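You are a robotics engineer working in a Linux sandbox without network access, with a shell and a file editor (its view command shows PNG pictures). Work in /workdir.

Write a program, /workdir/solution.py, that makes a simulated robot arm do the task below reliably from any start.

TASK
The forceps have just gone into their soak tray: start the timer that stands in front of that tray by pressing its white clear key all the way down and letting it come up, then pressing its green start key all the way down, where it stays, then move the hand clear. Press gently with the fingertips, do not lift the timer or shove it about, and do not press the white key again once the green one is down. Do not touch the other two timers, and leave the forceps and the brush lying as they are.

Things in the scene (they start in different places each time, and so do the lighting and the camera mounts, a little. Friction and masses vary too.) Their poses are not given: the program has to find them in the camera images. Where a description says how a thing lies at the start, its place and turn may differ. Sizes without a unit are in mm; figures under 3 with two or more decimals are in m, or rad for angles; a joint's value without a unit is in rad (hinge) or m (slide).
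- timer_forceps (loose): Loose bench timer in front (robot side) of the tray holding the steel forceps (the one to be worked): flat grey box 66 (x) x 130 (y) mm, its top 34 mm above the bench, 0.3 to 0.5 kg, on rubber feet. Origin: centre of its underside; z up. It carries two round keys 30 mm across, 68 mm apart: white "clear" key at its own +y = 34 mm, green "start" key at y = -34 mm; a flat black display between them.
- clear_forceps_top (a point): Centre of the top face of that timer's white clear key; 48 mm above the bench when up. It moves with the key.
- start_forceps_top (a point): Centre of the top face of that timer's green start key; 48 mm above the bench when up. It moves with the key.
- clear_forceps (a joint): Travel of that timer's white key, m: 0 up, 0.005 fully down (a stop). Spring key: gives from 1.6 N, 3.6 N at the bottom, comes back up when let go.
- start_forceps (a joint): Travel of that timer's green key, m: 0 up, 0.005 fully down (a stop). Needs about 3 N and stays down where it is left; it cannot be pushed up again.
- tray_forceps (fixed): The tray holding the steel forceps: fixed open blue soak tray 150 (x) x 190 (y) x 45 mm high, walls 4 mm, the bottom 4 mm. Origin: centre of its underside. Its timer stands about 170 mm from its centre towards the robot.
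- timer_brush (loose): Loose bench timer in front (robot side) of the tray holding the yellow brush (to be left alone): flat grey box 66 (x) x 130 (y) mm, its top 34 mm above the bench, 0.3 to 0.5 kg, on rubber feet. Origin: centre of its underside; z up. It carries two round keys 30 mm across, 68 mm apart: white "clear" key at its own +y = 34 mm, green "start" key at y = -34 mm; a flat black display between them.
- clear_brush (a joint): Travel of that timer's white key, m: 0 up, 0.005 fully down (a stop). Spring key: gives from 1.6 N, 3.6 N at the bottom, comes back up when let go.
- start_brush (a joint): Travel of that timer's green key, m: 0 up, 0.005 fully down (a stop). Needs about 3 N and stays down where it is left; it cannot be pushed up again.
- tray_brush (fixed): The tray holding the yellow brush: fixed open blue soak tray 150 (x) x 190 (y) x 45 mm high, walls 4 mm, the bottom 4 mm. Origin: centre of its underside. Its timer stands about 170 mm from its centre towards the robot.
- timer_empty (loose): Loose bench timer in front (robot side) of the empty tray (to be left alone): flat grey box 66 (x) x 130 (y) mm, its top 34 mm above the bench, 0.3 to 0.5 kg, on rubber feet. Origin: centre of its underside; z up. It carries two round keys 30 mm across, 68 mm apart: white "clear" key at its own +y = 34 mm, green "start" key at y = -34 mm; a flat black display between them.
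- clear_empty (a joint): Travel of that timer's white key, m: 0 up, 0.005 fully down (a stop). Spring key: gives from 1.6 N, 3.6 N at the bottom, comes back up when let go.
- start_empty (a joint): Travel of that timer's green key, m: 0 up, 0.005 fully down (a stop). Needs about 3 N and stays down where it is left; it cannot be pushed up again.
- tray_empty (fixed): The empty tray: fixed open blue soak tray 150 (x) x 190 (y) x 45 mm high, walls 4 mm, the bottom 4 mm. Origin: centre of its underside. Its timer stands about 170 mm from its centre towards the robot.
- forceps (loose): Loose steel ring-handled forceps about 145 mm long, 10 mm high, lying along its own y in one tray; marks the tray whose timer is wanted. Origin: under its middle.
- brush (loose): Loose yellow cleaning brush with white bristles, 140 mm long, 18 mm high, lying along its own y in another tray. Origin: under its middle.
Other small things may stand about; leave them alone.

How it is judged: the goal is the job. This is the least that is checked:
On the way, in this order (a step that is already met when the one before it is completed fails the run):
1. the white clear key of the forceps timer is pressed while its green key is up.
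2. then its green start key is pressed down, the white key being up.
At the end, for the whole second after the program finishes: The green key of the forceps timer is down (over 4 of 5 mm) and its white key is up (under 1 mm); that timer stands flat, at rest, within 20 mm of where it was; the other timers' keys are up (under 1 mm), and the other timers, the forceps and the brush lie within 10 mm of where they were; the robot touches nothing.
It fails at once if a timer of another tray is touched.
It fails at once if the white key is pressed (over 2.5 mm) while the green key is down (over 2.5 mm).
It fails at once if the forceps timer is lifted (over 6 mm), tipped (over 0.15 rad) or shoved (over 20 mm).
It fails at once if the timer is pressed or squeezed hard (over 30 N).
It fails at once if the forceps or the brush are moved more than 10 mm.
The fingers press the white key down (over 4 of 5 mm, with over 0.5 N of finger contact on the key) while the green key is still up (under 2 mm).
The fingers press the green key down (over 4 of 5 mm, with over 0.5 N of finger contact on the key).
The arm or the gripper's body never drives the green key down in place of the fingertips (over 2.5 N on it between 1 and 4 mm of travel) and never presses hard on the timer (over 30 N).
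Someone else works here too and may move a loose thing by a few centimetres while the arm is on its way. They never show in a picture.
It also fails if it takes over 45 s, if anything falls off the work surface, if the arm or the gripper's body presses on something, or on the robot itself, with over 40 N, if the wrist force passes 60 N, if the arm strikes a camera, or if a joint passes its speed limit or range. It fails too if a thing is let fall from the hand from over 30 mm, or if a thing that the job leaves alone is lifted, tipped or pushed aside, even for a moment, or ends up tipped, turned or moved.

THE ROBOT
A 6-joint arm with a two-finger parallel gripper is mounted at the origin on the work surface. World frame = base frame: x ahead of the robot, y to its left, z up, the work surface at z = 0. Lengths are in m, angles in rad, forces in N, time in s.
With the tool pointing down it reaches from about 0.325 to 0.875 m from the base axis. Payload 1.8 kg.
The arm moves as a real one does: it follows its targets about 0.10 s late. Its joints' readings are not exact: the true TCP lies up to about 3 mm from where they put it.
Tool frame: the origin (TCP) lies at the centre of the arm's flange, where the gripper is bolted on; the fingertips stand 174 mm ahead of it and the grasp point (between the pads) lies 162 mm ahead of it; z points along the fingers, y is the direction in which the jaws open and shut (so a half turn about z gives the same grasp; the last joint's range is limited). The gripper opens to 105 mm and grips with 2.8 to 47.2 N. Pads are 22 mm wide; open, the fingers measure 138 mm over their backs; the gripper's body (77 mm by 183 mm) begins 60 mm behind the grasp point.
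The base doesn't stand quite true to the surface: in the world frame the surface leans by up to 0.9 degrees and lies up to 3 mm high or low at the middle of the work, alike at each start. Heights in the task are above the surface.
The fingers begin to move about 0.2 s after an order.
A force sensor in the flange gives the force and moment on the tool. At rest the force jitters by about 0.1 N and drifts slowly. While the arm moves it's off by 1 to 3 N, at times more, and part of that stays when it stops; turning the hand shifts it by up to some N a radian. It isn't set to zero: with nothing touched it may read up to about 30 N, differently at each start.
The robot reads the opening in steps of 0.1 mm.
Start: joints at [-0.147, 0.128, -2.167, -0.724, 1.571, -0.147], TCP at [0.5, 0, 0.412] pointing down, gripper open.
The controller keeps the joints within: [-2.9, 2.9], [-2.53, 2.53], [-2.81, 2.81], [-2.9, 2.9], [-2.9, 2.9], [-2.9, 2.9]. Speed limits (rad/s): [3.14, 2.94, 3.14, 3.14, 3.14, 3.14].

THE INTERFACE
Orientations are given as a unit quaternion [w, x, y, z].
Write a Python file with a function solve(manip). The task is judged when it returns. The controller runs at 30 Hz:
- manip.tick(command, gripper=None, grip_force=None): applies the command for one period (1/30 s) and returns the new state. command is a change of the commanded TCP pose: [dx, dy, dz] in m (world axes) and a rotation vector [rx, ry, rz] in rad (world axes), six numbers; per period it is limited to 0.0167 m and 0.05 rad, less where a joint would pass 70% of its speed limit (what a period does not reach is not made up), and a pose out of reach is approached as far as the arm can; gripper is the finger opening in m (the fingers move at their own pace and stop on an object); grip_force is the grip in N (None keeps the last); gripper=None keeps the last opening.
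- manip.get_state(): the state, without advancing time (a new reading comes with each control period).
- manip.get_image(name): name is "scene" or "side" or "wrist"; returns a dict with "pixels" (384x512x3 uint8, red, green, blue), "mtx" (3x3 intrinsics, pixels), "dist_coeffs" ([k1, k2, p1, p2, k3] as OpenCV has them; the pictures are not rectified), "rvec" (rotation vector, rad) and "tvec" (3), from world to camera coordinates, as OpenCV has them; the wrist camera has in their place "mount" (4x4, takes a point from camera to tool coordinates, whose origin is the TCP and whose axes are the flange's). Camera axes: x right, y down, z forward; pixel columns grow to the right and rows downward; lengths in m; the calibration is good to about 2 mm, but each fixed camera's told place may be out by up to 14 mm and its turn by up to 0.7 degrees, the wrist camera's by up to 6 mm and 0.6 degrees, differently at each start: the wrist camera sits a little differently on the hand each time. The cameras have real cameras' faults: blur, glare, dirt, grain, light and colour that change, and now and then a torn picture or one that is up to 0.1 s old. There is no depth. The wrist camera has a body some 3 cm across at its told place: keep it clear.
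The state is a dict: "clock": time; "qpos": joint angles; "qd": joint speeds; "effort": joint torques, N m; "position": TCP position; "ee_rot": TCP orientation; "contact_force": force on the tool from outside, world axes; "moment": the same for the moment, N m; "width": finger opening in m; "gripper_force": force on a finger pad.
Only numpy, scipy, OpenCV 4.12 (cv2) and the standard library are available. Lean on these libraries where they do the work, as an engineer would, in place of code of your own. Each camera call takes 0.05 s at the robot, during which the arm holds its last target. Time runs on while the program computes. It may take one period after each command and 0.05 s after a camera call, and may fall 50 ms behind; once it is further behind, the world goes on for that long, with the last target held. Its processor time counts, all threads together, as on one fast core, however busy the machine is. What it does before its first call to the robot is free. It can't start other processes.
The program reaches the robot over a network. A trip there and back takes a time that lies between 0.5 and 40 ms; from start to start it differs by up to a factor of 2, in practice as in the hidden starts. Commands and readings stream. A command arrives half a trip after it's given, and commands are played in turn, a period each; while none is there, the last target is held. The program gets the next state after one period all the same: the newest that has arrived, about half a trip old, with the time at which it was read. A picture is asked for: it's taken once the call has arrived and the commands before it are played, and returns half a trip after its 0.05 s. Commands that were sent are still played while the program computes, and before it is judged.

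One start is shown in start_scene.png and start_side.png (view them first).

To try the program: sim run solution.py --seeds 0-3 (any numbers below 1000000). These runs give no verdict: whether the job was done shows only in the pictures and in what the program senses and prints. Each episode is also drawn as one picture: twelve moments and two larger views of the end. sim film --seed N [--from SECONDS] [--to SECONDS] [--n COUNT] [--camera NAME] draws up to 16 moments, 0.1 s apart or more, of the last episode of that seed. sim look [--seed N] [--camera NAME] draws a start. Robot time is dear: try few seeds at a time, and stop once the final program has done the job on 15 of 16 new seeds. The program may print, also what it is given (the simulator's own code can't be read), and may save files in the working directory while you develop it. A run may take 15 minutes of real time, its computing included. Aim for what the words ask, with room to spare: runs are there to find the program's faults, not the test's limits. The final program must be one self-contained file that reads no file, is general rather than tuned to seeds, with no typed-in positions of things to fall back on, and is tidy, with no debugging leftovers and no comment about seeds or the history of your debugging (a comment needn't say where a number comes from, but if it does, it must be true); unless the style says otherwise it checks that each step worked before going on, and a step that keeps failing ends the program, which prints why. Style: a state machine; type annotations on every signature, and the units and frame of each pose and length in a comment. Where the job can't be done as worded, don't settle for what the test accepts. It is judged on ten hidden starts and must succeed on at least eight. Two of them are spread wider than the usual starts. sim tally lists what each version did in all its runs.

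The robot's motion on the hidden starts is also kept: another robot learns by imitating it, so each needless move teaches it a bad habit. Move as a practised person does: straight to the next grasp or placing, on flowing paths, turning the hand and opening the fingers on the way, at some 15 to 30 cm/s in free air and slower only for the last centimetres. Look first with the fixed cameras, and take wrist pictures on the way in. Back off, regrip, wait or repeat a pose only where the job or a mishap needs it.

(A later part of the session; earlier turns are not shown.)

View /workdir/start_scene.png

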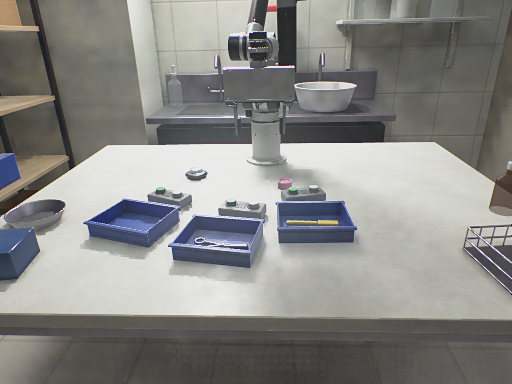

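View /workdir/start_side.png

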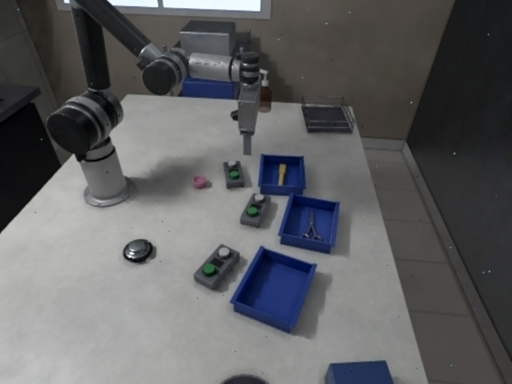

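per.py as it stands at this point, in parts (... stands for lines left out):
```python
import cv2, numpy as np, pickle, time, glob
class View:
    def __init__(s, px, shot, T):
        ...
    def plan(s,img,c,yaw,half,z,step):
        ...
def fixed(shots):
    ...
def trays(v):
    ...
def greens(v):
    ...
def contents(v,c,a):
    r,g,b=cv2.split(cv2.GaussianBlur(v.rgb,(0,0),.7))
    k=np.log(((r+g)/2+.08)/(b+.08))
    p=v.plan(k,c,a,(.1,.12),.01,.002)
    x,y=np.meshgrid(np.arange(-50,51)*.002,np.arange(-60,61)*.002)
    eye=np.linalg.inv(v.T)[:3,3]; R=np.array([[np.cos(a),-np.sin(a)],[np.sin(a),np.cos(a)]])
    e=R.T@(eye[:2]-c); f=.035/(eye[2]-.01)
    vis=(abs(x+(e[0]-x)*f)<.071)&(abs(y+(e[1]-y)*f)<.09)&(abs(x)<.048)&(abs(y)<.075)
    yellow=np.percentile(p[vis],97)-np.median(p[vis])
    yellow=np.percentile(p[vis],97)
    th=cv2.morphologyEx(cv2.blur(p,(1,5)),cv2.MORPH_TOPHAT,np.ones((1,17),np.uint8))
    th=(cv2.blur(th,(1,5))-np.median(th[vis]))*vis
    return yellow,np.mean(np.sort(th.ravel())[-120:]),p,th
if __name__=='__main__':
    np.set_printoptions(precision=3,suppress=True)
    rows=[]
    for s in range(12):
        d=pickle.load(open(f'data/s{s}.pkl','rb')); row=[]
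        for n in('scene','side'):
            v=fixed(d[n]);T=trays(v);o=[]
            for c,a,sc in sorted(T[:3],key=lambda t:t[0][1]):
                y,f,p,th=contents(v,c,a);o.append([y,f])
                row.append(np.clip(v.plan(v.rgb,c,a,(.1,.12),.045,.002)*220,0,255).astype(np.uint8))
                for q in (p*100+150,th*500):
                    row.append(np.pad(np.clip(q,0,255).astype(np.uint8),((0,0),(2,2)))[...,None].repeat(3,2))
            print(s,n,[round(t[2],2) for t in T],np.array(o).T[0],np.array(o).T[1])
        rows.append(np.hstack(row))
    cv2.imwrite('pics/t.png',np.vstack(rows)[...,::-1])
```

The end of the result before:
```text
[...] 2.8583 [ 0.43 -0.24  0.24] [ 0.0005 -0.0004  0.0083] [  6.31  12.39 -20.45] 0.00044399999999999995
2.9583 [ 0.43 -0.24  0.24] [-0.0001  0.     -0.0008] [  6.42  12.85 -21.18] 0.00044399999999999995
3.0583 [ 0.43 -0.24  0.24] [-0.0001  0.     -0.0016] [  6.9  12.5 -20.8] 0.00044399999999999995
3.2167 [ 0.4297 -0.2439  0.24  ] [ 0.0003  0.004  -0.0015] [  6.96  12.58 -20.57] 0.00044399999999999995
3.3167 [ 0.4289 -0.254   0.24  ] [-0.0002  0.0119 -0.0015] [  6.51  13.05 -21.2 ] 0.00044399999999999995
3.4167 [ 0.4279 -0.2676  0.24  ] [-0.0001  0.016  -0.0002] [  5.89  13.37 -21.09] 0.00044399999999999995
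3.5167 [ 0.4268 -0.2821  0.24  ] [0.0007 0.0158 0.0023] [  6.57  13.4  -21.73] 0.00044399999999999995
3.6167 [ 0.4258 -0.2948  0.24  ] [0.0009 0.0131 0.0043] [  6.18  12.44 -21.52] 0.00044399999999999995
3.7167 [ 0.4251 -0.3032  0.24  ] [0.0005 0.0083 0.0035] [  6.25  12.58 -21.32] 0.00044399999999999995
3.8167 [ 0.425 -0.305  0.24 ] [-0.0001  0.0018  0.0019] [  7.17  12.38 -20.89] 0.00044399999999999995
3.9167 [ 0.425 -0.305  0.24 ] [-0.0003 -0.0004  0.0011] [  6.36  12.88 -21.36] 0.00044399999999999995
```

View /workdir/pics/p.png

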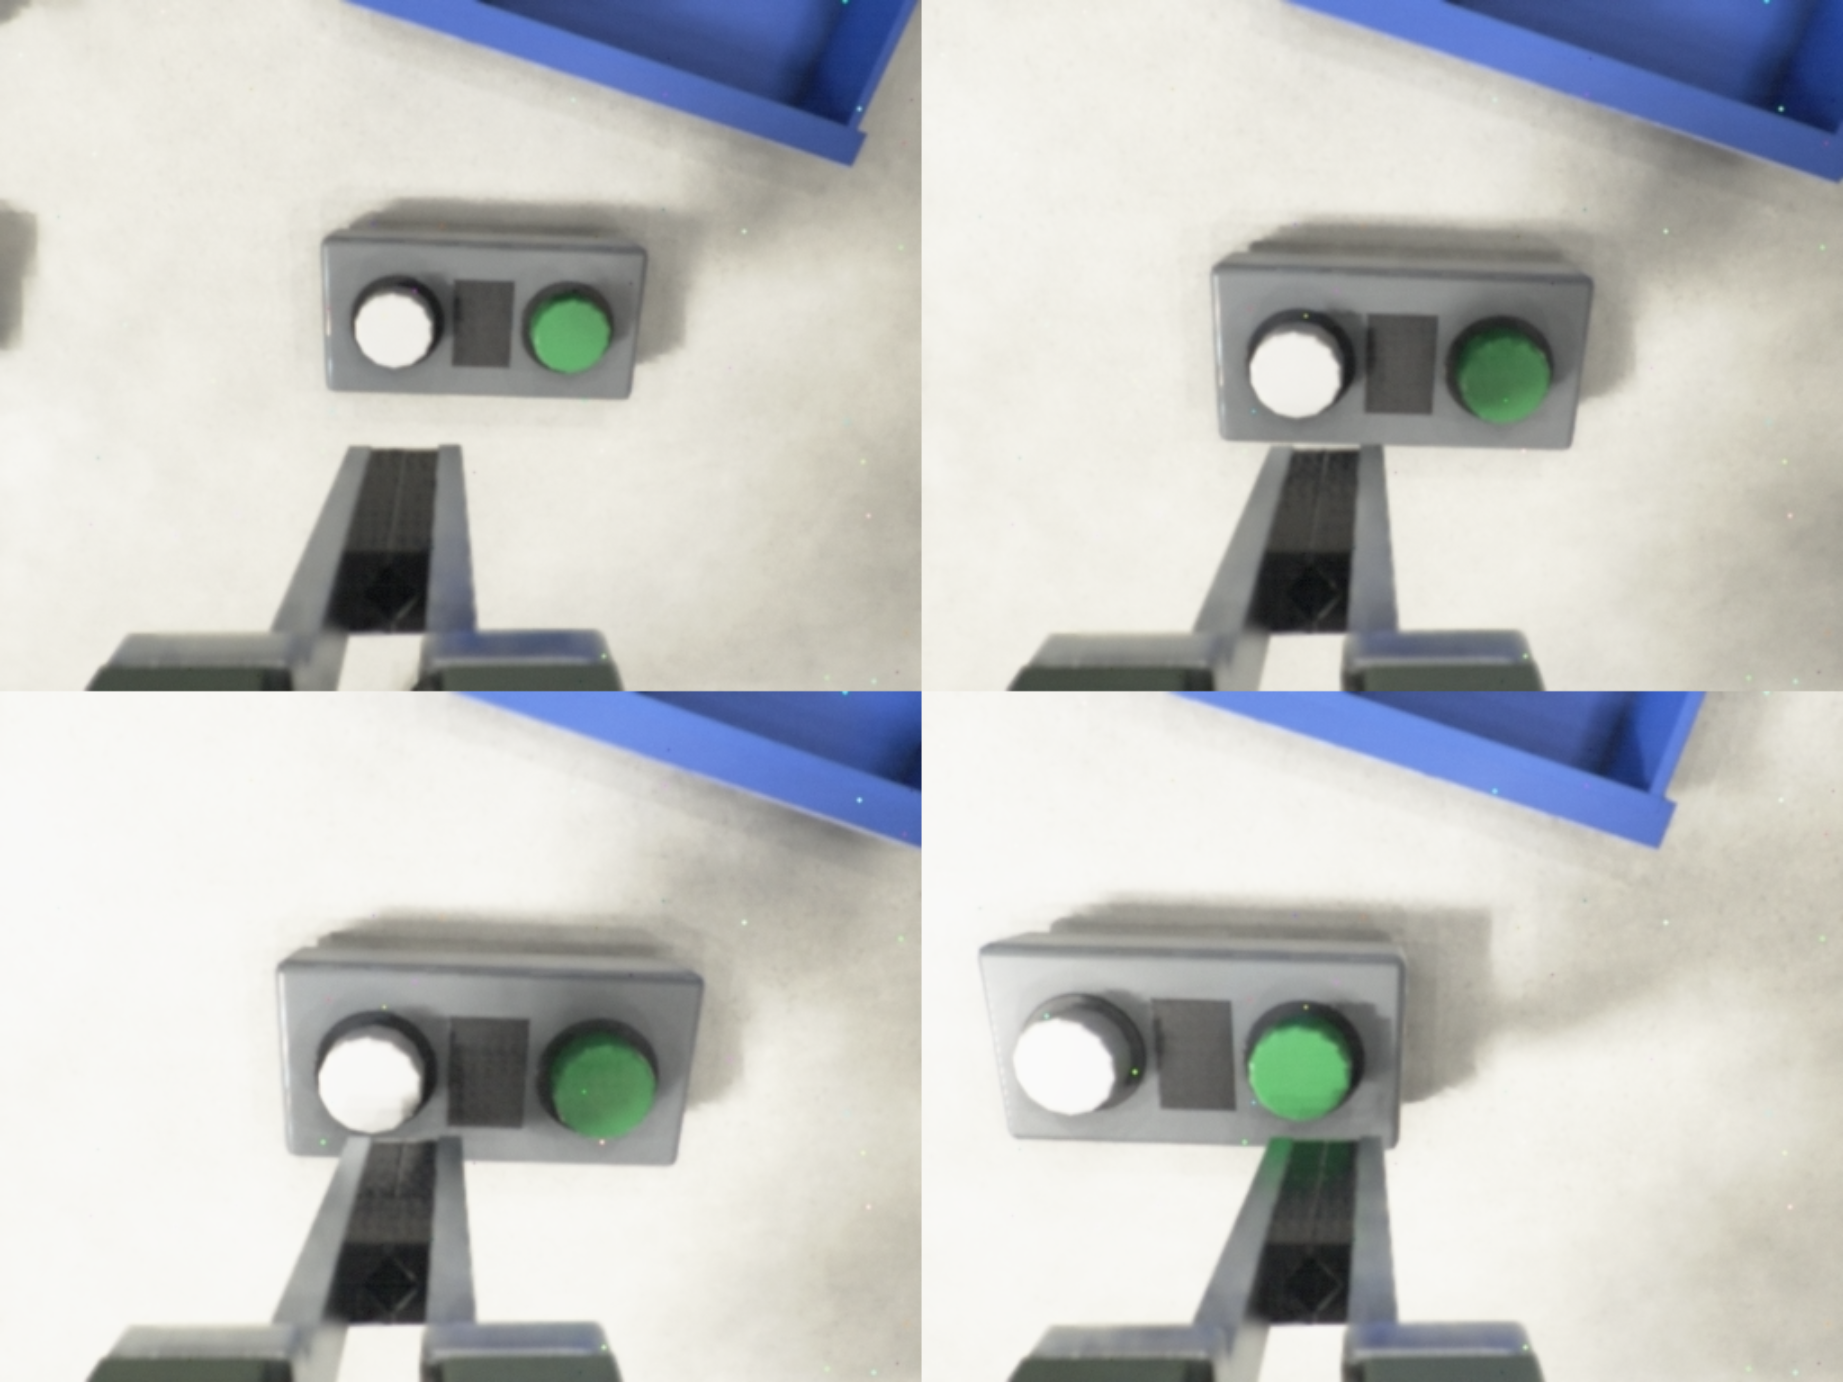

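```bash
cd /workdir; cat > solution.py <<'E'
"""Clear and start the timer that stands in front of the forceps' soak tray.

States: SURVEY -> APPROACH -> PRESS (white) -> CROSS -> PRESS (green) -> RETREAT.
BACK_OFF leads back to APPROACH when the timer has moved or a press has missed.

Lengths are in m, angles in rad, forces in N and times in s. "World" is the robot's
base frame (z up), "tool" the flange frame (z along the fingers, y across the jaws).
A yaw is a turn about world z.
"""
from collections import Counter
from enum import Enum, auto
from typing import Any, Callable, NamedTuple

import cv2
import numpy as np
from scipy import ndimage
from scipy.spatial.transform import Rotation

Array = np.ndarray

# The things on the bench.
TRAY_HALF = np.array([0.075, 0.095])  # m, tray frame
TRAY_WALL = 0.004  # m, thickness
TRAY_RIM = 0.045  # m above the bench
CONTENTS_HALF = np.array([0.048, 0.075])  # m, tray frame: the floor away from the walls
CONTENTS_HEIGHT = 0.010  # m above the bench
TIMER_OFFSET = 0.170  # m from the tray's centre, along the tray's -x
KEY_TOP = 0.048  # m above the bench
KEY_RADIUS = 0.015  # m
KEY_SPACING = 0.068  # m, centre to centre
KEY_TRAVEL = 0.005  # m

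# The robot.
PERIOD = 1 / 30  # s
TIP_LENGTH = 0.174  # m, tool z of the fingertips
SHUT_WIDTH = 0.003  # m, the widest opening that counts as shut
GRIP_FORCE = 15.0  # N
UP = np.array([0.0, 0.0, 1.0])  # world

# Looking.
SURVEY_CENTRE = np.array([0.65, 0.0])  # m, world xy: middle of the area searched for trays
SURVEY_HALF = np.array([0.40, 0.65])  # m, world xy: half its size
KEY_SEARCH = 0.085  # m, radius searched around where a key is expected
KEY_SHIFT = 0.011  # m; a key seen further than this from its place has moved
LOOK_RANGES = (0.150, 0.060)  # m, fingertips to key top, at which wrist pictures are taken
MIN_ROUNDNESS = 0.45  # share of a key's outline that must show
MIN_STEEL = 0.09  # least ridge contrast that counts as forceps

# Moving and pressing.
CRUISE_SPEED = 0.25  # m/s
TOUCH_SPEED = 0.018  # m/s
ACCELERATION = 0.9  # m/s^2
BRAKING = 0.35  # m/s^2
FIRST_GAP = 0.013  # m over a key where the press begins, its height being known by sight
SECOND_GAP = 0.006  # m, the same once its height is known by touch
APPROACH_ARC = 0.070  # m, height from which the hand curves down on to the timer
CROSS_ARC = 0.022  # m, the same from key to key
CLEAR_HEIGHT = 0.090  # m, fingertips over the keys when the hand is clear
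STOP_FORCE = 6.5  # N, more than either key bears before it reaches its stop
PRESS_REACH = 0.030  # m, longest descent of a press
MAX_TRIES = 3


class Key(Enum):
    WHITE = "white"
    GREEN = "green"


class State(Enum):
    SURVEY = auto()
    APPROACH = auto()
    PRESS = auto()
    CROSS = auto()
    BACK_OFF = auto()
    RETREAT = auto()
    DONE = auto()


class Station(NamedTuple):
    """A tray with its timer."""

    centre: Array  # m, world xy of the tray
    yaw: float  # rad, world, of the tray
    green: Array | None  # m, world xy of the green key, if seen
    yellow: float  # evidence of the brush
    steel: float  # evidence of the forceps


def length(vector: Array) -> float:
    return float(np.linalg.norm(vector))


def turn(yaw: float) -> Array:
    """The 2x2 rotation by yaw (rad)."""
    return np.array([[np.cos(yaw), -np.sin(yaw)], [np.sin(yaw), np.cos(yaw)]])


def transform(rotation: Rotation, offset: Array) -> Array:
    """The 4x4 transform that rotates and then adds offset (m, target frame)."""
    matrix = np.eye(4)
    matrix[:3, :3], matrix[:3, 3] = rotation.as_matrix(), np.ravel(offset)
    return matrix


def tool_pose(reading: dict) -> Array:
    """Tool to world (4x4, m) from a state of the robot."""
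    return transform(Rotation.from_quat(np.roll(reading["ee_rot"], -1)), reading["position"])


class Grid:
    """A level grid: centre (m, world xy), yaw (rad, world), half size (m, own axes),
    height (m, world z) and cell size (m)."""

    def __init__(self, centre: Array, yaw: float, half: Array, height: float, step: float) -> None:
        cells = np.round(half / step).astype(int)
        self.step, self.height = step, height
        axes = np.meshgrid(*(np.arange(-n, n + 1) for n in cells))
        self.local = step * np.dstack(axes)  # m, own xy of each cell
        self.world = centre + self.local @ turn(yaw).T  # m, world xy of each cell
        self.to_world = np.zeros((4, 3))  # (column, row, 1) to homogeneous world, m
        self.to_world[:2, :2] = step * turn(yaw)
        self.to_world[:, 2] = [*self.world[0, 0], height, 1.0]

    def distance(self, point: Array) -> Array:
        """Each cell's distance (m) from point (m, world xy)."""
        return np.linalg.norm(self.world - point, axis=2)

    def peak(self, score: Array, least: float) -> Array | None:
        """The place (m, world xy) of the highest score, if it reaches least."""
        cell = np.unravel_index(score.argmax(), score.shape)
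        return self.world[cell] if score[cell] >= least else None


class View:
    """A picture, white-balanced on the bench, that can be resampled as seen from above.

    pose takes camera to world (4x4, m); slack (m) is how far off the hand may appear.
    """

    def __init__(self, shot: dict, pose: Array, reading: dict, slack: float) -> None:
        self.matrix = np.asarray(shot["mtx"], float)
        self.distortion = np.asarray(shot["dist_coeffs"], float)
        self.eye = pose[:3, 3]  # m, world
        self.from_world = np.linalg.inv(pose)[:3]  # world to camera, m
        pixels = cv2.GaussianBlur(np.asarray(shot["pixels"], np.float32), (0, 0), 0.7)
        sample = pixels[len(pixels) // 3::6, ::6].reshape(-1, 3)
        paleness = sample.min(axis=1)
        bench = np.median(sample[paleness >= np.percentile(paleness, 60)], axis=0)
        self.rgb = pixels / np.maximum(bench, 1.0)
        self.unhidden = self._mask_hand(reading, slack)

    def _mask_hand(self, reading: dict, slack: float) -> Array:
        """A picture that is 0 on the hand, grown by slack (m), and 1 elsewhere."""
        half_y = reading["width"] / 2 + 0.017 + slack  # m, tool
        sections = ((0.011 + slack, TIP_LENGTH + slack), (0.030 + slack, 0.05))  # m, tool x, z
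        corners = np.array([[i * half_x, j * half_y, z, 1.0]
                            for half_x, z in sections for i in (-1, 1) for j in (-1, 1)])
        seen = corners @ (self.matrix @ self.from_world @ tool_pose(reading)).T
        outline = cv2.convexHull((seen[:, :2] / seen[:, 2:]).astype(np.int32))
        return cv2.fillConvexPoly(np.ones(self.rgb.shape[:2], np.float32), outline, 0.0)

    def resample(self, image: Array, grid: Grid) -> Array:
        """The image's values on the grid; 0 outside the picture."""
        to_grid = np.linalg.inv(self.from_world @ grid.to_world)
        maps = cv2.initUndistortRectifyMap(self.matrix, self.distortion, to_grid, np.eye(3),
                                           grid.world.shape[1::-1], cv2.CV_32FC1)
        return cv2.remap(image, *maps, cv2.INTER_LINEAR)

    def visible(self, grid: Grid) -> Array:
        """Which cells are in the picture and not behind the hand."""
        return self.resample(self.unhidden, grid) > 0.99


def key_score(view: View, grid: Grid, key: Key) -> Array:
    """For each cell, how well (up to 1) the edges around it outline that key."""
    red, green, blue = cv2.split(np.log(view.resample(view.rgb, grid) + 0.08))
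    shade = green - np.maximum(red, blue) if key is Key.GREEN else np.minimum(red, green)
    shade = cv2.GaussianBlur(shade, (0, 0), 1.0)
    visible = ndimage.binary_erosion(view.visible(grid), iterations=2).astype(np.float32)
    slope_y, slope_x = np.gradient(shade)
    weight = visible / (np.hypot(slope_x, slope_y) + 0.015)

    offsets = Grid(np.zeros(2), 0.0, np.full(2, 1.4 * KEY_RADIUS), 0.0, grid.step).local  # m
    radius = np.linalg.norm(offsets, axis=2)  # m
    rim = np.exp(-0.5 * ((radius - KEY_RADIUS) / 0.0018) ** 2)
    rim /= rim.sum()
    inward = -offsets * (rim / np.maximum(radius, grid.step))[..., None]
    votes = (cv2.filter2D(slope_x * weight, -1, inward[..., 0])
             + cv2.filter2D(slope_y * weight, -1, inward[..., 1]))
    score = votes / np.maximum(cv2.filter2D(visible, -1, rim), 0.7)
    return score * (shade > 0.05) if key is Key.GREEN else score


def find_key(view: View, key: Key, near: Array, within: float) -> Array | None:
    """The key's centre (m, world xy), if it shows within (m) of near (m, world xy)."""
    grid = Grid(near, 0.0, np.full(2, within + 2 * KEY_RADIUS), KEY_TOP, 0.0015)
    return grid.peak(key_score(view, grid, key) * (grid.distance(near) < within), MIN_ROUNDNESS)


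def find_timer(view: View, near: Array) -> dict[Key, Array] | None:
    """Both keys (m, world xy) of the timer whose green key is close to near (m, world xy)."""
    green = find_key(view, Key.GREEN, near, KEY_SEARCH)
    if green is None:
        return None
    grid = Grid(green, 0.0, np.full(2, KEY_SPACING + 2 * KEY_RADIUS), KEY_TOP, 0.0015)
    spaced = np.abs(grid.distance(green) - KEY_SPACING) < 0.1 * KEY_SPACING
    white = grid.peak(key_score(view, grid, Key.WHITE) * spaced, MIN_ROUNDNESS)
    if white is None:
        return None
    # The keys' known spacing corrects an error in the camera's height over them.
    scale, below = KEY_SPACING / length(white - green), view.eye[:2]
    return {Key.WHITE: below + scale * (white - below), Key.GREEN: below + scale * (green - below)}


def warmth(rgb: Array) -> Array:
    """Log colour ratio: negative for blue, about 0 for grey and positive for yellow."""
    red, green, blue = cv2.split(rgb + 0.08)
    return np.log((red + green) / (2 * blue))


def find_trays(view: View) -> list[tuple[Array, float]]:
    """Centre (m, world xy) and yaw (rad, world) of each blue shape of a tray's size."""
    tint = warmth(view.rgb)
    coloured = ((tint < -0.17) | (tint > 0.28)).astype(np.uint8)
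    coloured = cv2.morphologyEx(coloured, cv2.MORPH_CLOSE, np.ones((3, 3), np.uint8))
    outlines, _ = cv2.findContours(coloured, cv2.RETR_EXTERNAL, cv2.CHAIN_APPROX_SIMPLE)
    solid = cv2.drawContours(coloured, outlines, -1, 1, cv2.FILLED).astype(np.float32)
    foot, rim = (Grid(SURVEY_CENTRE, 0.0, SURVEY_HALF, z, 0.005) for z in (0.0, TRAY_RIM))
    footprint = np.minimum(view.resample(solid, foot), view.resample(solid, rim))

    offsets = Grid(np.zeros(2), 0.0, np.full(2, 0.15), 0.0, foot.step).local  # m
    yaws = np.radians(np.arange(-56, 57, 4))
    fits = []
    for yaw in yaws:
        beyond = np.maximum(*cv2.split(np.abs(offsets @ turn(yaw)) - TRAY_HALF))  # m
        inside, around = beyond < 0, (beyond > TRAY_WALL) & (beyond < 0.02)
        template = inside / inside.sum() - 0.5 * around / around.sum()
        fits.append(cv2.filter2D(footprint, -1, template, borderType=cv2.BORDER_CONSTANT))
    fit, best_yaw = np.max(fits, axis=0), yaws[np.argmax(fits, axis=0)]
    trays = []
    while (centre := foot.peak(fit, 0.6)) is not None:
        trays.append((centre, float(best_yaw.flat[fit.argmax()])))
        fit[foot.distance(centre) < TRAY_HALF.sum()] = 0.0
    return trays


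def inspect_tray(view: View, centre: Array, yaw: float) -> Station:
    """What one view shows in and before the tray at centre (m, world xy), yaw (rad, world)."""
    grid = Grid(centre, yaw, TRAY_HALF + 0.025, CONTENTS_HEIGHT, 0.002)
    eye = (view.eye[:2] - centre) @ turn(yaw)  # m, tray xy
    rise = (TRAY_RIM - grid.height) / (view.eye[2] - grid.height)
    at_rim = grid.local + rise * (eye - grid.local)  # m, tray xy of the sight lines at the rim
    floor = ((np.abs(at_rim) < TRAY_HALF - TRAY_WALL).all(axis=2)
             & (np.abs(grid.local) < CONTENTS_HALF).all(axis=2) & view.visible(grid))
    expected = centre - turn(yaw) @ [TIMER_OFFSET, KEY_SPACING / 2]  # m, world xy
    green = find_key(view, Key.GREEN, expected, KEY_SEARCH)

    # On the blue floor the forceps make a thin colourless ridge along the tray's y.
    tint = warmth(view.resample(view.rgb, grid))
    ridge = cv2.morphologyEx(cv2.blur(tint, (1, 5)), cv2.MORPH_TOPHAT, np.ones((1, 17), np.uint8))
    ridge = cv2.blur(ridge, (1, 5))[floor]
    if ridge.size == 0:
        return Station(centre, yaw, green, 0.0, 0.0)
    steel = np.sort(ridge)[-120:].mean() - np.median(ridge)
    return Station(centre, yaw, green, float(np.percentile(tint[floor], 97)), float(steel))


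def find_stations(views: list[View]) -> list[Station]:
    """The trays that have a timer, each averaged over the views that show it."""
    groups: list[list[Station]] = []
    for view in views:
        for centre, yaw in find_trays(view):
            sighting = inspect_tray(view, centre, yaw)
            for group in groups:
                if length(group[0].centre - centre) < TRAY_HALF.max():
                    group.append(sighting)
                    break
            else:
                groups.append([sighting])
    stations = []
    for group in groups:
        fields = [[value for value in field if value is not None] for field in zip(*group)]
        if all(fields):
            stations.append(Station(*(np.mean(field, axis=0) for field in fields)))
    return stations


def pick_forceps(stations: list[Station]) -> Station | None:
    """The station that clearly holds the forceps, once the brush's is set aside."""
    rest = sorted(stations, key=lambda station: station.yellow)
    if rest and rest[-1].yellow > 0.0:
        rest.pop()
    rest.sort(key=lambda station: station.steel)
    if not rest or rest[-1].steel < MIN_STEEL:
        return None
    return rest[-1] if all(rest[-1].steel > 1.6 * other.steel for other in rest[:-1]) else None


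class Robot:
    """Moves the shut fingertips smoothly with the hand pointing down, and takes pictures."""

    def __init__(self, manip: Any) -> None:
        self.manip = manip
        self.reading = manip.get_state()
        self.target = self.tip()  # m, world: commanded place of the fingertips
        self.velocity = np.zeros(3)  # m/s, world, commanded
        pose = tool_pose(self.reading)  # tool to world, m
        self.yaw = float(np.arctan2(pose[1, 0], pose[0, 0]))  # rad, world, commanded
        self.yaw_goal = self.yaw  # rad, world
        self.yaw_rate = 0.0  # rad/s

    def tip(self) -> Array:
        """Measured place of the fingertips (m, world)."""
        return np.asarray(self.reading["position"]) - TIP_LENGTH * UP

    def lift_force(self) -> float:
        """Upward force on the tool (N), the sensor's offset included."""
        return float(self.reading["contact_force"][2])

    def drive(self, velocity: Array) -> None:
        """Run one period, easing towards velocity (m/s, world) and the yaw goal."""
        change = velocity - self.velocity
        self.velocity += change * min(1.0, ACCELERATION * PERIOD / max(length(change), 1e-9))
        self.yaw_rate += (25.0 * (self.yaw_goal - self.yaw) - 9.0 * self.yaw_rate) * PERIOD
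        self.target += self.velocity * PERIOD
        self.yaw += self.yaw_rate * PERIOD
        command = PERIOD * np.array([*self.velocity, 0.0, 0.0, self.yaw_rate])
        self.reading = self.manip.tick(command, gripper=0.0, grip_force=GRIP_FORCE)

    def swoop(self, goal: Array, arc: float) -> bool:
        """Run one period of a path that curves down on to goal (m, world) from arc (m)
        above it and ends at touching speed. True, with no move made, once it is there."""
        way = goal - self.target  # m, world
        aside = length(way[:2])  # m
        if aside < 0.002 and way[2] > -0.001:
            return True
        heading = way + arc * np.tanh(2.5 * aside / arc) * UP
        speed = np.sqrt(TOUCH_SPEED ** 2 + 2 * BRAKING * max(length(way) - 0.002, 0.0))
        self.drive(min(speed, CRUISE_SPEED) * heading / length(heading))
        return False

    def rise(self, height: float) -> None:
        """Lift the fingertips straight up to height (m, world z) and stop."""
        while (way := height - self.target[2]) > 0.001:
            self.drive(min(np.sqrt(2 * BRAKING * way), CRUISE_SPEED) * UP)
        while length(self.velocity) > 1e-6:
            self.drive(np.zeros(3))

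    def fixed_view(self, name: str) -> View:
        """The median of three pictures, which drops a torn one and some of the grain."""
        shots = [self.manip.get_image(name) for _ in range(3)]
        first, second, third = (shot["pixels"] for shot in shots)
        median = np.clip(third, np.minimum(first, second), np.maximum(first, second))
        shot = {**shots[0], "pixels": median}
        to_camera = transform(Rotation.from_rotvec(np.ravel(shot["rvec"])), shot["tvec"])
        return View(shot, np.linalg.inv(to_camera), self.reading, slack=0.02)

    def wrist_view(self) -> View:
        shot = self.manip.get_image("wrist")
        self.reading = self.manip.get_state()
        pose = tool_pose(self.reading) @ np.asarray(shot["mount"])  # camera to world, m
        return View(shot, pose, self.reading, slack=0.003)


class Job:
    """The state machine; each state's method does its step and returns the next state."""

    def __init__(self, manip: Any) -> None:
        self.robot = Robot(manip)
        self.keys: dict[Key, Array] = {}  # m, world xy
        self.key = Key.WHITE  # the key to be pressed next
        self.key_top = KEY_TOP  # m, world z of a key that is up
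        self.gap = FIRST_GAP  # m over key_top where a press begins
        self.failures: Counter[str] = Counter()
        self.outcome = "Done: the forceps timer is cleared and started."

    def run(self) -> None:
        steps: dict[State, Callable[[], State]] = {
            State.SURVEY: self.survey, State.APPROACH: self.approach, State.PRESS: self.press,
            State.CROSS: self.cross, State.BACK_OFF: self.back_off, State.RETREAT: self.retreat}
        state = State.SURVEY
        while state is not State.DONE:
            state = steps[state]()
        print(self.outcome)

    def retry(self, fault: str, state: State = State.BACK_OFF) -> State:
        """Recover by way of state, or give up if this fault keeps coming back."""
        self.failures[fault] += 1
        if self.failures[fault] >= MAX_TRIES:
            self.outcome = f"Gave up after {MAX_TRIES} tries: {fault}."
            return State.RETREAT
        print(f"Trying again: {fault}.")
        return state

    def over_key(self, height: float) -> Array:
        """The point (m, world) at height (m) over the key to be pressed."""
        return np.append(self.keys[self.key], self.key_top + height)

    def relocate(self) -> bool:
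        """Update both keys from a wrist picture; False if it does not show them."""
        keys = find_timer(self.robot.wrist_view(), self.keys[Key.GREEN])
        self.keys = keys or self.keys
        return keys is not None

    def timer_in_place(self) -> bool:
        """Whether the key beside the fingers, which hide their own, is where it was."""
        other = Key.GREEN if self.key is Key.WHITE else Key.WHITE
        seen = find_key(self.robot.wrist_view(), other, self.keys[other], 2 * KEY_SHIFT)
        return seen is not None and length(seen - self.keys[other]) < KEY_SHIFT

    def survey(self) -> State:
        """Choose the timer with the fixed cameras."""
        views = [self.robot.fixed_view(name) for name in ("scene", "side")]
        station = pick_forceps(find_stations(views))
        if station is None:
            return self.retry("no tray with a timer clearly holds the forceps", State.SURVEY)
        white = station.green + turn(station.yaw) @ [0.0, KEY_SPACING]  # m, world xy
        self.keys = {Key.WHITE: white, Key.GREEN: station.green}
        self.robot.yaw_goal = station.yaw  # keeps the second key out from behind the hand
        return State.APPROACH

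    def approach(self) -> State:
        """Fly to just over the key, correcting the aim with wrist pictures on the way."""
        for look_range in LOOK_RANGES:
            arrived = False
            while not arrived and length(self.over_key(0.0) - self.robot.target) > look_range:
                arrived = self.robot.swoop(self.over_key(self.gap), APPROACH_ARC)
            found = self.relocate()
        if not (found or self.relocate()):
            return self.retry("the wrist camera does not show the timer's keys")
        while not self.robot.swoop(self.over_key(self.gap), APPROACH_ARC):
            pass
        return State.PRESS

    def press(self) -> State:
        """Push the key to its stop, and check by feel that it went all the way."""
        robot = self.robot
        if not any(self.timer_in_place() for _ in range(2)):
            return self.retry("the timer is no longer under the hand")
        if robot.reading["width"] > SHUT_WIDTH:
            return self.retry("the fingers are not shut")
        heights, forces = self.push()
        bottom = heights[-1]  # m, world z
        if forces.max() < STOP_FORCE:
            return self.retry(f"the fingertips did not reach the {self.key.value} key's stop")
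        if self.key is Key.GREEN:
            return State.RETREAT
        self.key, self.key_top, self.gap = Key.GREEN, bottom + KEY_TRAVEL, SECOND_GAP
        return State.CROSS

    def push(self) -> tuple[Array, Array]:
        robot = self.robot
        lowest = robot.target[2] - PRESS_REACH  # m, world z
        heights, readings = [], []
        force = 0.0
        while force < STOP_FORCE and robot.target[2] > lowest:
            robot.drive(-TOUCH_SPEED * UP)
            heights.append(robot.tip()[2])
            readings.append(robot.lift_force())
            force = readings[-1] - np.median(readings[:7])
        for _ in range(4):
            robot.drive(np.zeros(3))
            heights.append(robot.tip()[2])
            readings.append(robot.lift_force())
        return np.array(heights), np.array(readings) - np.median(readings[:7])

    def cross(self) -> State:
        """Let the white key up and hop over to the green one."""
        while self.robot.target[2] < self.key_top + self.gap:
            self.robot.drive(0.5 * CRUISE_SPEED * UP)
        while not self.robot.swoop(self.over_key(self.gap), CROSS_ARC):
            pass
        return State.PRESS

    def back_off(self) -> State:
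        """Rise until the wrist camera can see both keys again."""
        self.robot.rise(self.key_top + CLEAR_HEIGHT)
        return State.APPROACH

    def retreat(self) -> State:
        """Move the hand clear."""
        self.robot.rise(self.key_top + CLEAR_HEIGHT)
        if self.robot.tip()[2] < self.key_top + CLEAR_HEIGHT / 2:
            self.outcome += " The hand did not come clear."
        return State.DONE


def solve(manip: Any) -> None:
    cv2.setNumThreads(1)
    Job(manip).run()
E
cat > tail.py <<'E'

import pickle as _pk
_solve=solve
class _Rec:
    def __init__(s,m): s.m=m; s.log=[]; s.shots=[]; s.tag=''; s.ev=[]; s.push=[]
    def get_state(s): return s.m.get_state()
    def tick(s,c,**k):
        r=s.m.tick(c,**k); s.log.append((s.tag,np.array(c),r)); return r
    def get_image(s,n):
        a=s.m.get_state(); r=s.m.get_image(n); s.shots.append((n,s.tag,r,a,s.m.get_state())); return r
def solve(manip):
    np.set_printoptions(precision=4,suppress=True)
    rec=_Rec(manip)
    def wrap(n):
        f=getattr(Job,n)
        def g(self,*a):
            old=rec.tag; rec.tag=n; before=dict(self.keys); r=f(self,*a); rec.tag=old
            rec.ev.append((n,manip.get_state()['clock'],r if not isinstance(r,Enum) else r.name,{k.value:v for k,v in before.items()},{k.value:v for k,v in self.keys.items()},len(rec.shots)-1,self.key.value))
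            return r
        setattr(Job,n,g)
    for n in 'survey approach press cross back_off retreat relocate timer_in_place push'.split(): wrap(n)
    try: _solve(rec)
    finally:
        k=abs(hash(tuple(np.round(rec.shots[0][2]['tvec'],6).ravel().tolist())))%1000000
        _pk.dump((rec.log,rec.shots,rec.ev),open(f'runs/k{k}.pkl','wb')); print('KEY',k)
E
cat > dev.sh <<'E'
mkdir -p runs; cat solution.py $2 tail.py > dev.py; sim run dev.py --seeds $1 | tee r.log
python3 -c "
import re,os
for s,k in re.findall(r'seed (\d+):.*?KEY (\d+)',open('r.log').read(),re.S): os.rename(f'runs/k{k}.pkl',f'runs/s{s}.pkl')"
E
cat > off.py <<'E'
import pickle,time,numpy as np,cv2
from solution import *
cv2.setNumThreads(1)
np.set_printoptions(precision=3,suppress=True)
class F:
    def __init__(s,d): s.d=d; s.i=0
    def get_state(s): return s.d['state']
    def get_image(s,n):
        s.i+=1; return s.d[n] if n=='wrist' else s.d[n][s.i%3]
if __name__=='__main__':
  for s in range(12):
    r=Robot(F(pickle.load(open(f'data/s{s}.pkl','rb'))));t=time.process_time()
    V=[r.fixed_view(n) for n in('scene','side')];S=find_stations(V);p=pick_forceps(S);print(s,round(time.process_time()-t,3))
    for st in sorted(S,key=lambda a:a.centre[1]):
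        g=Grid(st.green,0,np.full(2,.11),KEY_TOP,.0015); sc=[key_score(v,g,Key.GREEN) for v in V]
        t=time.process_time();w=find_timer(r.wrist_view(),st.green);t=time.process_time()-t
        print('  ','*' if st is p else ' ',st.green,np.array([st.yellow,st.steel]),np.array([a.max() for a in sc]),np.array([a[g.distance(st.green)>.05].max() for a in sc]),w and np.r_[w[Key.GREEN]-st.green,w[Key.WHITE]-w[Key.GREEN]],round(t,3))
E
python3 off.py
```

```text
0 0.269
   * [ 0.427 -0.306] [-0.16  0.52] [0.642 0.638] [-0. -0.] [ 0.003 -0.007  0.     0.068] 0.018
     [ 0.434 -0.013] [0.503 0.836] [0.621 0.56 ] [-0. -0.] [0.02  0.007 0.024 0.064] 0.016
     [0.376 0.329] [-0.516  0.064] [0.615 0.082] [-0.     0.056] None 0.012
1 0.257
     [ 0.453 -0.366] [0.524 1.024] [0.633 0.707] [0.253 0.   ] None 0.013
   * [ 0.543 -0.091] [-0.212  0.415] [0.646 0.651] [-0. -0.] [-0.017  0.016  0.039  0.056] 0.019
     [0.494 0.102] [-0.493  0.055] [0.622 0.573] [-0.  0.] [-0.011  0.014 -0.02   0.065] 0.02
2 0.28
     [ 0.449 -0.288] [-0.456  0.026] [0.588 0.72 ] [-0. -0.] [-0.041 -0.031  0.025  0.063] 0.021
     [ 0.494 -0.064] [0.411 0.607] [0.672 0.583] [-0. -0.] [-0.017 -0.003  0.02   0.065] 0.023
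   * [0.421 0.266] [-0.15   0.216] [0.646 0.062] [-0.  0.] [-0.024  0.015  0.066 -0.015] 0.023
3 0.346
     [ 0.437 -0.342] [0.537 0.98 ] [0.633 0.756] [-0.  0.] None 0.014
   * [ 0.475 -0.12 ] [-0.199  0.467] [0.629 0.722] [-0.  0.] [-0.026  0.008  0.006  0.068] 0.024
     [0.546 0.097] [-0.511  0.045] [0.662 0.689] [ 0. -0.] [-0.011  0.013 -0.026  0.063] 0.021
4 0.349
     [ 0.45  -0.299] [-0.579  0.042] [0.601 0.746] [0. 0.] [ 0.011 -0.003 -0.016  0.066] 0.024
     [0.415 0.006] [0.388 0.589] [0.435 0.619] [-0. -0.] [0.029 0.007 0.067 0.012] 0.024
   * [0.446 0.328] [-0.447  0.244] [0.635 0.   ] [ 0. -0.] None 0.016
5 0.278
   * [ 0.441 -0.355] [-0.272  0.293] [0.591 0.613] [0.032 0.   ] None 0.013
     [ 0.521 -0.057] [-0.644  0.055] [0.707 0.518] [ 0. -0.] [0.012 0.006 0.01  0.067] 0.018
     [0.463 0.216] [0.413 0.63 ] [0.541 0.084] [0.    0.053] [-0.02   0.027  0.067  0.01 ] 0.019
6 0.327
   * [ 0.471 -0.335] [-0.146  0.439] [0.599 0.695] [-0. -0.] None 0.016
     [ 0.443 -0.12 ] [-0.469  0.035] [0.512 0.645] [0. 0.] [0.008 0.013 0.064 0.022] 0.024
     [0.478 0.18 ] [0.39  0.596] [0.548 0.013] [0. 0.] [-0.005  0.004  0.002  0.068] 0.024
7 0.344
   * [ 0.468 -0.264] [-0.151  0.548] [0.599 0.666] [ 0. -0.] [-0.007 -0.019  0.005  0.068] 0.023
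     [ 0.424 -0.07 ] [0.456 0.691] [0.579 0.604] [-0. -0.] [ 0.012 -0.     0.014  0.067] 0.023
     [0.376 0.244] [-0.585  0.014] [0.564 0.554] [-0. -0.] None 0.015
8 0.34
     [ 0.46  -0.357] [0.442 0.725] [0.506 0.689] [ 0.143 -0.   ] None 0.016
     [0.502 0.02 ] [-0.642  0.045] [0.608 0.577] [ 0.32 -0.  ] [-0.017  0.017  0.029  0.062] 0.024
   * [0.501 0.26 ] [-0.333  0.32 ] [0.615 0.   ] [-0.  0.] None 0.014
9 0.325
   * [ 0.414 -0.295] [-0.164  0.29 ] [0.585 0.513] [0. 0.] [-0.029 -0.029 -0.02   0.065] 0.024
     [0.514 0.012] [0.459 0.771] [0.642 0.47 ] [-0. -0.] [ 0.009 -0.002 -0.009  0.067] 0.022
     [0.446 0.275] [-0.524  0.017] [0.631 0.   ] [-0. -0.] None 0.014
10 0.294
   * [ 0.518 -0.176] [-0.21   0.457] [0.62 0.6 ] [0. 0.] [-0.008 -0.015 -0.005  0.068] 0.022
     [0.438 0.018] [0.422 0.767] [0.573 0.458] [-0. -0.] [-0.002 -0.012 -0.005  0.068] 0.022
     [0.455 0.241] [-0.465  0.02 ] [ 0.516 -0.   ] [-0. -0.] None 0.022
11 0.319
     [ 0.493 -0.226] [0.381 0.685] [0.538 0.626] [ 0. -0.] [-0.005  0.002 -0.039  0.056] 0.021
     [0.424 0.051] [-0.646  0.04 ] [0.617 0.536] [0.  0.1] [ 0.021 -0.002  0.067  0.012] 0.021
   * [0.424 0.289] [-0.358  0.333] [0.631 0.   ] [-0.  0.] None 0.014
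```

```bash
cd /workdir; cat > w.py <<'E'
from off import *
d=pickle.load(open('data/s0.pkl','rb'));rows=[]
items=[]
for s in range(24):
    st=dict(d['state'],width=0.0); items.append((dict(d['wrist'],pixels=cv2.imread(f'looks/wrist_{s}.png')[...,::-1]),st,np.array([.47,0]),np.array([.15,.3])))
for a,b in pickle.load(open('probe.pkl','rb'))[0]: items.append((a,b,np.array([.47,-.27]),np.array([.15,.3])))
for i,(sh,st,c,h) in enumerate(items):
    v=View(sh,tool_pose(st)@sh['mount'],st,.003); g=Grid(c,0,h,KEY_TOP,.0015); o=[]
    im=np.clip(v.resample(v.rgb,g)*200*(.5+.5*v.visible(g))[...,None],0,255).astype(np.uint8)
    for k in Key:
        sc=key_score(v,g,k).astype(np.float32);l=[]
        for j in range(4):
            _,m,_,p=cv2.minMaxLoc(sc);l.append(m);cv2.circle(sc,p,14,0,-1)
            if m>.4: cv2.circle(im,p,10,(255,0,0),1);cv2.putText(im,'%.2f'%m,(p[0]+12,p[1]),0,.45,(255,0,0))
        o.append(np.array(l))
    print(i,*o);rows.append(im)
rows+= [rows[0]*0]*2
cv2.imwrite('pics/t.png',np.vstack([np.hstack(rows[i:i+10]) for i in (0,10,20)])[...,::-1])
E
python3 w.py
```

View /workdir/pics/t.png

```text
0 [0.844 0.821 0.575 0.524] [ 0.804  0.613 -0.    -0.   ]
1 [0.793 0.792 0.775 0.576] [0.823 0.74  0.    0.   ]
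2 [0.848 0.839 0.55  0.535] [0.791 0.701 0.602 0.108]
3 [0.852 0.848 0.825 0.572] [ 0.808  0.793  0.003 -0.   ]
4 [0.866 0.834 0.629 0.624] [ 0.686  0.506  0.032 -0.   ]
5 [0.848 0.784 0.679 0.624] [0.84  0.557 0.122 0.019]
6 [0.871 0.826 0.628 0.599] [ 0.771  0.732  0.067 -0.   ]
7 [0.866 0.866 0.602 0.527] [0.789 0.722 0.682 0.269]
8 [0.85  0.794 0.672 0.542] [ 0.829  0.369 -0.    -0.   ]
9 [0.834 0.765 0.571 0.545] [ 0.81   0.557  0.289 -0.   ]
10 [0.839 0.754 0.569 0.536] [0.774 0.612 0.61  0.265]
11 [0.86  0.855 0.537 0.526] [0.762 0.591 0.048 0.   ]
12 [0.896 0.876 0.589 0.567] [0.647 0.576 0.048 0.029]
13 [0.859 0.84  0.631 0.489] [0.801 0.741 0.601 0.211]
14 [0.876 0.855 0.509 0.494] [0.82  0.772 0.42  0.057]
15 [0.88  0.861 0.596 0.595] [0.791 0.668 0.148 0.061]
16 [0.865 0.851 0.662 0.482] [ 0.728  0.054 -0.    -0.   ]
17 [0.899 0.673 0.623 0.551] [0.768 0.595 0.167 0.06 ]
18 [0.875 0.821 0.722 0.649] [0.759 0.    0.    0.   ]
19 [0.881 0.873 0.584 0.58 ] [0.781 0.702 0.547 0.204]
20 [0.888 0.866 0.598 0.551] [0.797 0.486 0.    0.   ]
21 [0.858 0.847 0.555 0.548] [0.794 0.742 0.633 0.141]
22 [0.877 0.863 0.549 0.549] [0.803 0.744 0.72  0.332]
23 [0.836 0.695 0.612 0.565] [0.785 0.    0.    0.   ]
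24 [0.821 0.447 0.431 0.431] [ 0.805 -0.    -0.    -0.   ]
25 [0.834 0.401 0.385 0.377] [ 0.79  0.   -0.   -0.  ]
26 [0.694 0.363 0.333 0.314] [0.791 0.203 0.084 0.059]
27 [0.709 0.505 0.425 0.347] [0.809 0.067 0.015 0.01 ]
```

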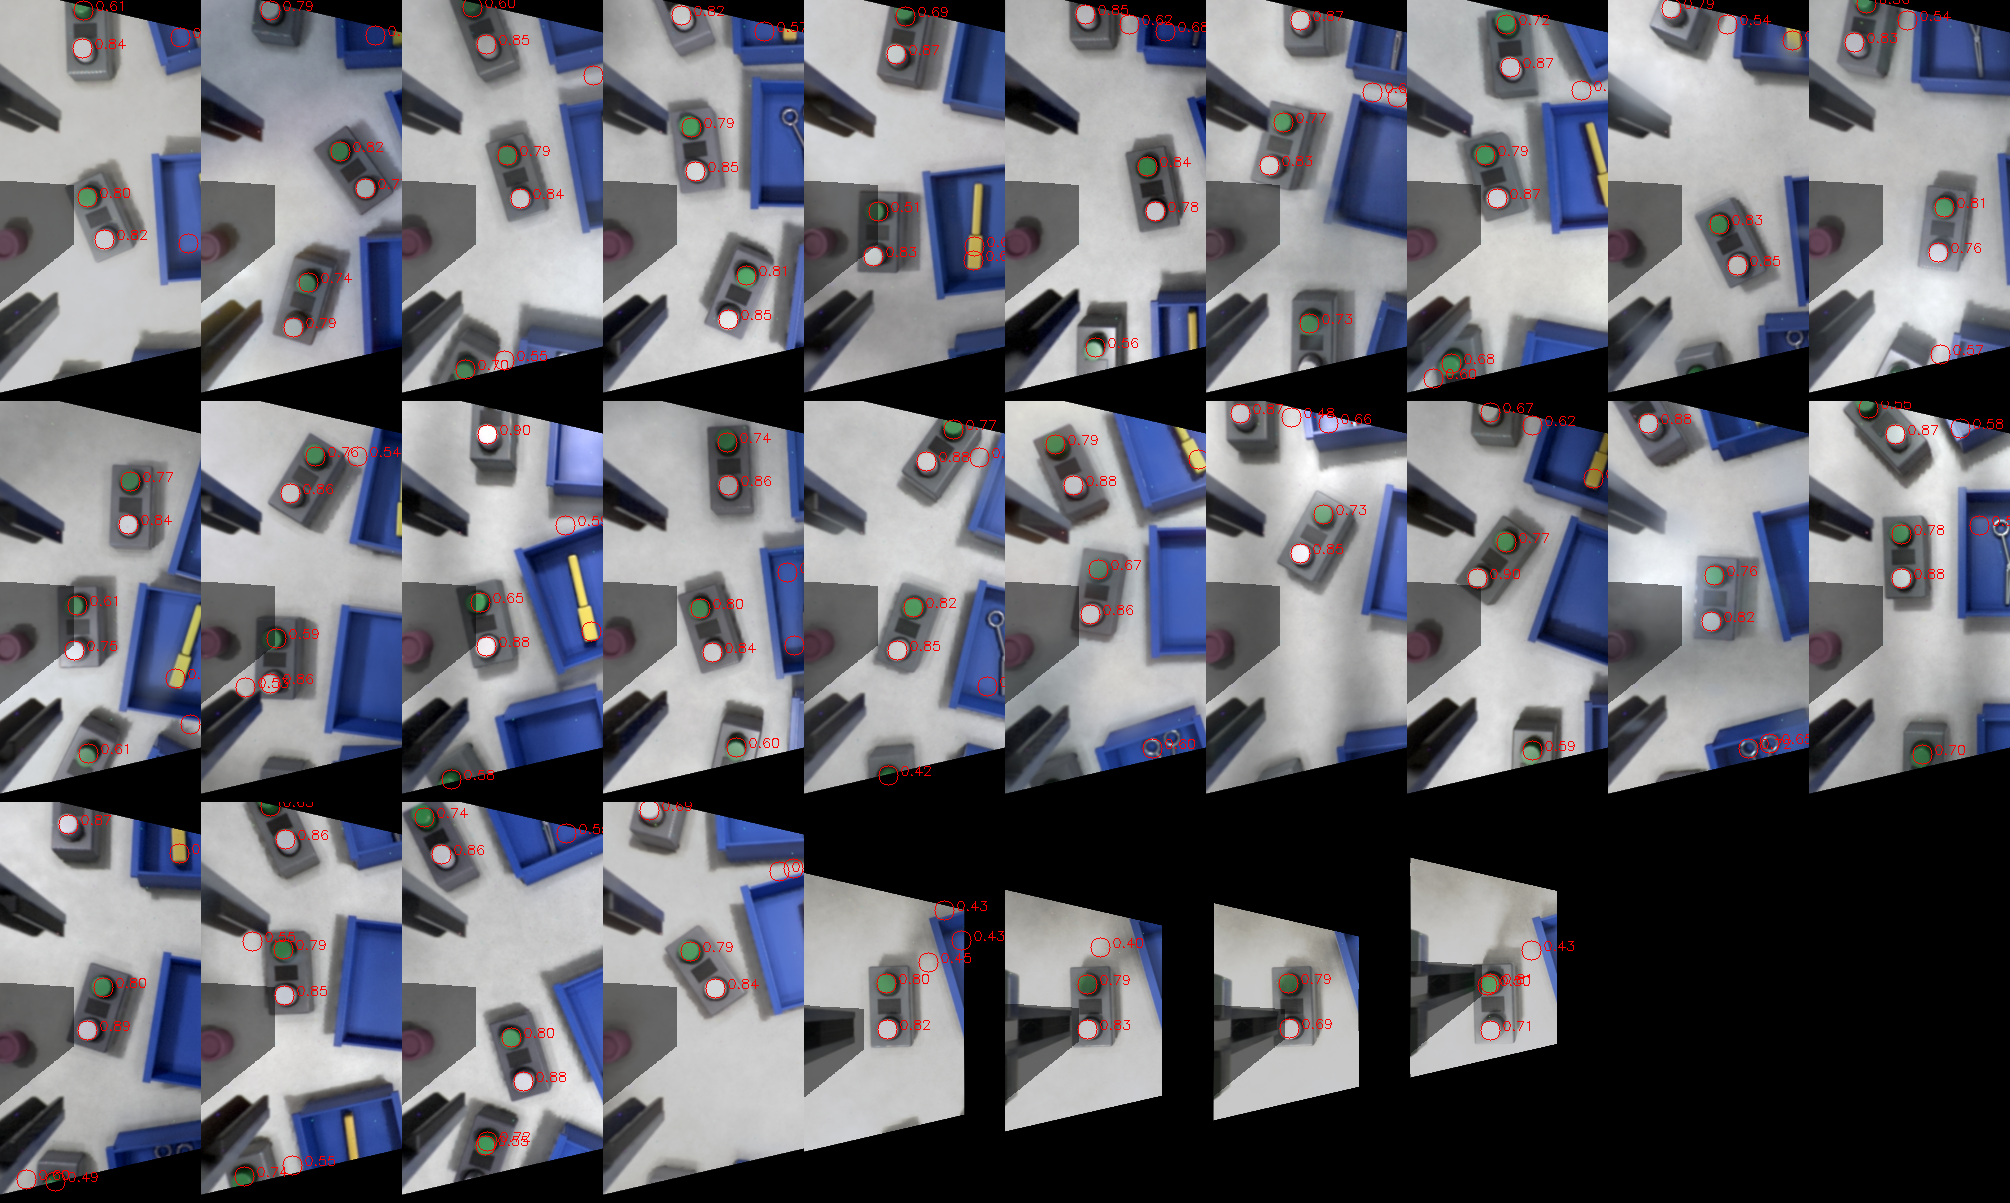

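```bash
cd /workdir; python3 - <<'E'
t=open('solution.py').read()
def r(a,b):
    global t
    assert t.count(a)==1,a
    t=t.replace(a,b)
r("MIN_ROUNDNESS = 0.45  # share of a key's outline that must show\n","MIN_OUTLINE = {\"white\": 0.55, \"green\": 0.40}  # least key_score that counts as that key\n")
r("< within), MIN_ROUNDNESS)","< within), MIN_OUTLINE[key.value])")
r("    return grid.peak(key_score(view, grid, key) * (grid.distance(near) < within), MIN_OUTLINE[key.value])","    score = key_score(view, grid, key) * (grid.distance(near) < within)\n    return grid.peak(score, MIN_OUTLINE[key.value])")
r('''near: Array) -> dict[Key, Array] | None:
    """Both keys (m, world xy) of the timer whose green key is close to near (m, world xy)."""
    green = find_key(view, Key.GREEN, near, KEY_SEARCH)''','''expected: dict[Key, Array]) -> dict[Key, Array] | None:
    """Both keys (m, world xy) of the timer that lies about as expected (m, world xy)."""
    green = find_key(view, Key.GREEN, expected[Key.GREEN], KEY_SEARCH)''')
r('''    white = grid.peak(key_score(view, grid, Key.WHITE) * spaced, MIN_ROUNDNESS)''','''    ahead = grid.distance(green + expected[Key.WHITE] - expected[Key.GREEN]) < 0.9 * KEY_SPACING
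    white = grid.peak(key_score(view, grid, Key.WHITE) * (spaced & ahead), MIN_OUTLINE["white"])''')
r("wrist_view(), self.keys[Key.GREEN])","wrist_view(), self.keys)")
open('solution.py','w').write(t)
E
cat > an.py <<'E'
import pickle,sys,numpy as np
np.set_printoptions(precision=1,suppress=True,linewidth=200)
import matplotlib; matplotlib.use('Agg'); import matplotlib.pyplot as P
S=sys.argv[1:];f,A=P.subplots(len(S),4,figsize=(20,4*len(S)),squeeze=False)
for s,a in zip(S,A):
    log,shots,ev=pickle.load(open(f'runs/s{s}.pkl','rb'));print('seed',s)
    for n,t,r,b,k,i,key in ev:
        if n=='push': print(' z',r[0]*1e3,'\n f',r[1])
        else: print(' ',n,round(t,2),r,*[v*1e3 for v in k.values()],[round(q['clock'],3) for q in shots[i][3:]])
    T=np.array([l[2]['clock'] for l in log]);p=np.array([l[2]['position'] for l in log])-[0,0,.174];F=np.array([l[2]['contact_force'] for l in log])
    a[0].plot(p[:,1],p[:,2],'.-');a[0].axis('equal');a[1].plot(p[:,1],p[:,0],'.-');a[1].axis('equal');a[2].plot(T[1:],np.linalg.norm(np.diff(p,axis=0),axis=1)/np.diff(T),'.-');a[3].plot(T,F-F[0])
P.tight_layout();P.savefig('pics/a.png')
E
bash dev.sh 0-1; python3 an.py 0 1
```

View /workdir/pics/a.png

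```text
seed 0: ran (7.9 s, 0.23 s of it while the program computed)
  peaks (forces smoothed over 0.04 s; joint_speed as a share of its limit): {'wrist_N': 49.45, 'joint_speed': 0.23}
  printed:
    Done: the forceps timer is cleared and started.
    KEY 402085
seed 1: ran (7.55 s, 0.23 s of it while the program computed)
  peaks (forces smoothed over 0.04 s; joint_speed as a share of its limit): {'wrist_N': 43.21, 'joint_speed': 0.26}
  printed:
    Done: the forceps timer is cleared and started.
    KEY 583886
seed 0 drawn, picture: /workdir/pics/film_17_0.png
seed 1 drawn, picture: /workdir/pics/film_17_1.png
2 run
Traceback (most recent call last):
  File "/workdir/an.py", line 3, in <module>
    import matplotlib; matplotlib.use('Agg'); import matplotlib.pyplot as P
    ^^^^^^^^^^^^^^^^^
ModuleNotFoundError: No module named 'matplotlib'
```

```text
The path /workdir/pics/a.png does not exist. Please provide a valid path.
```

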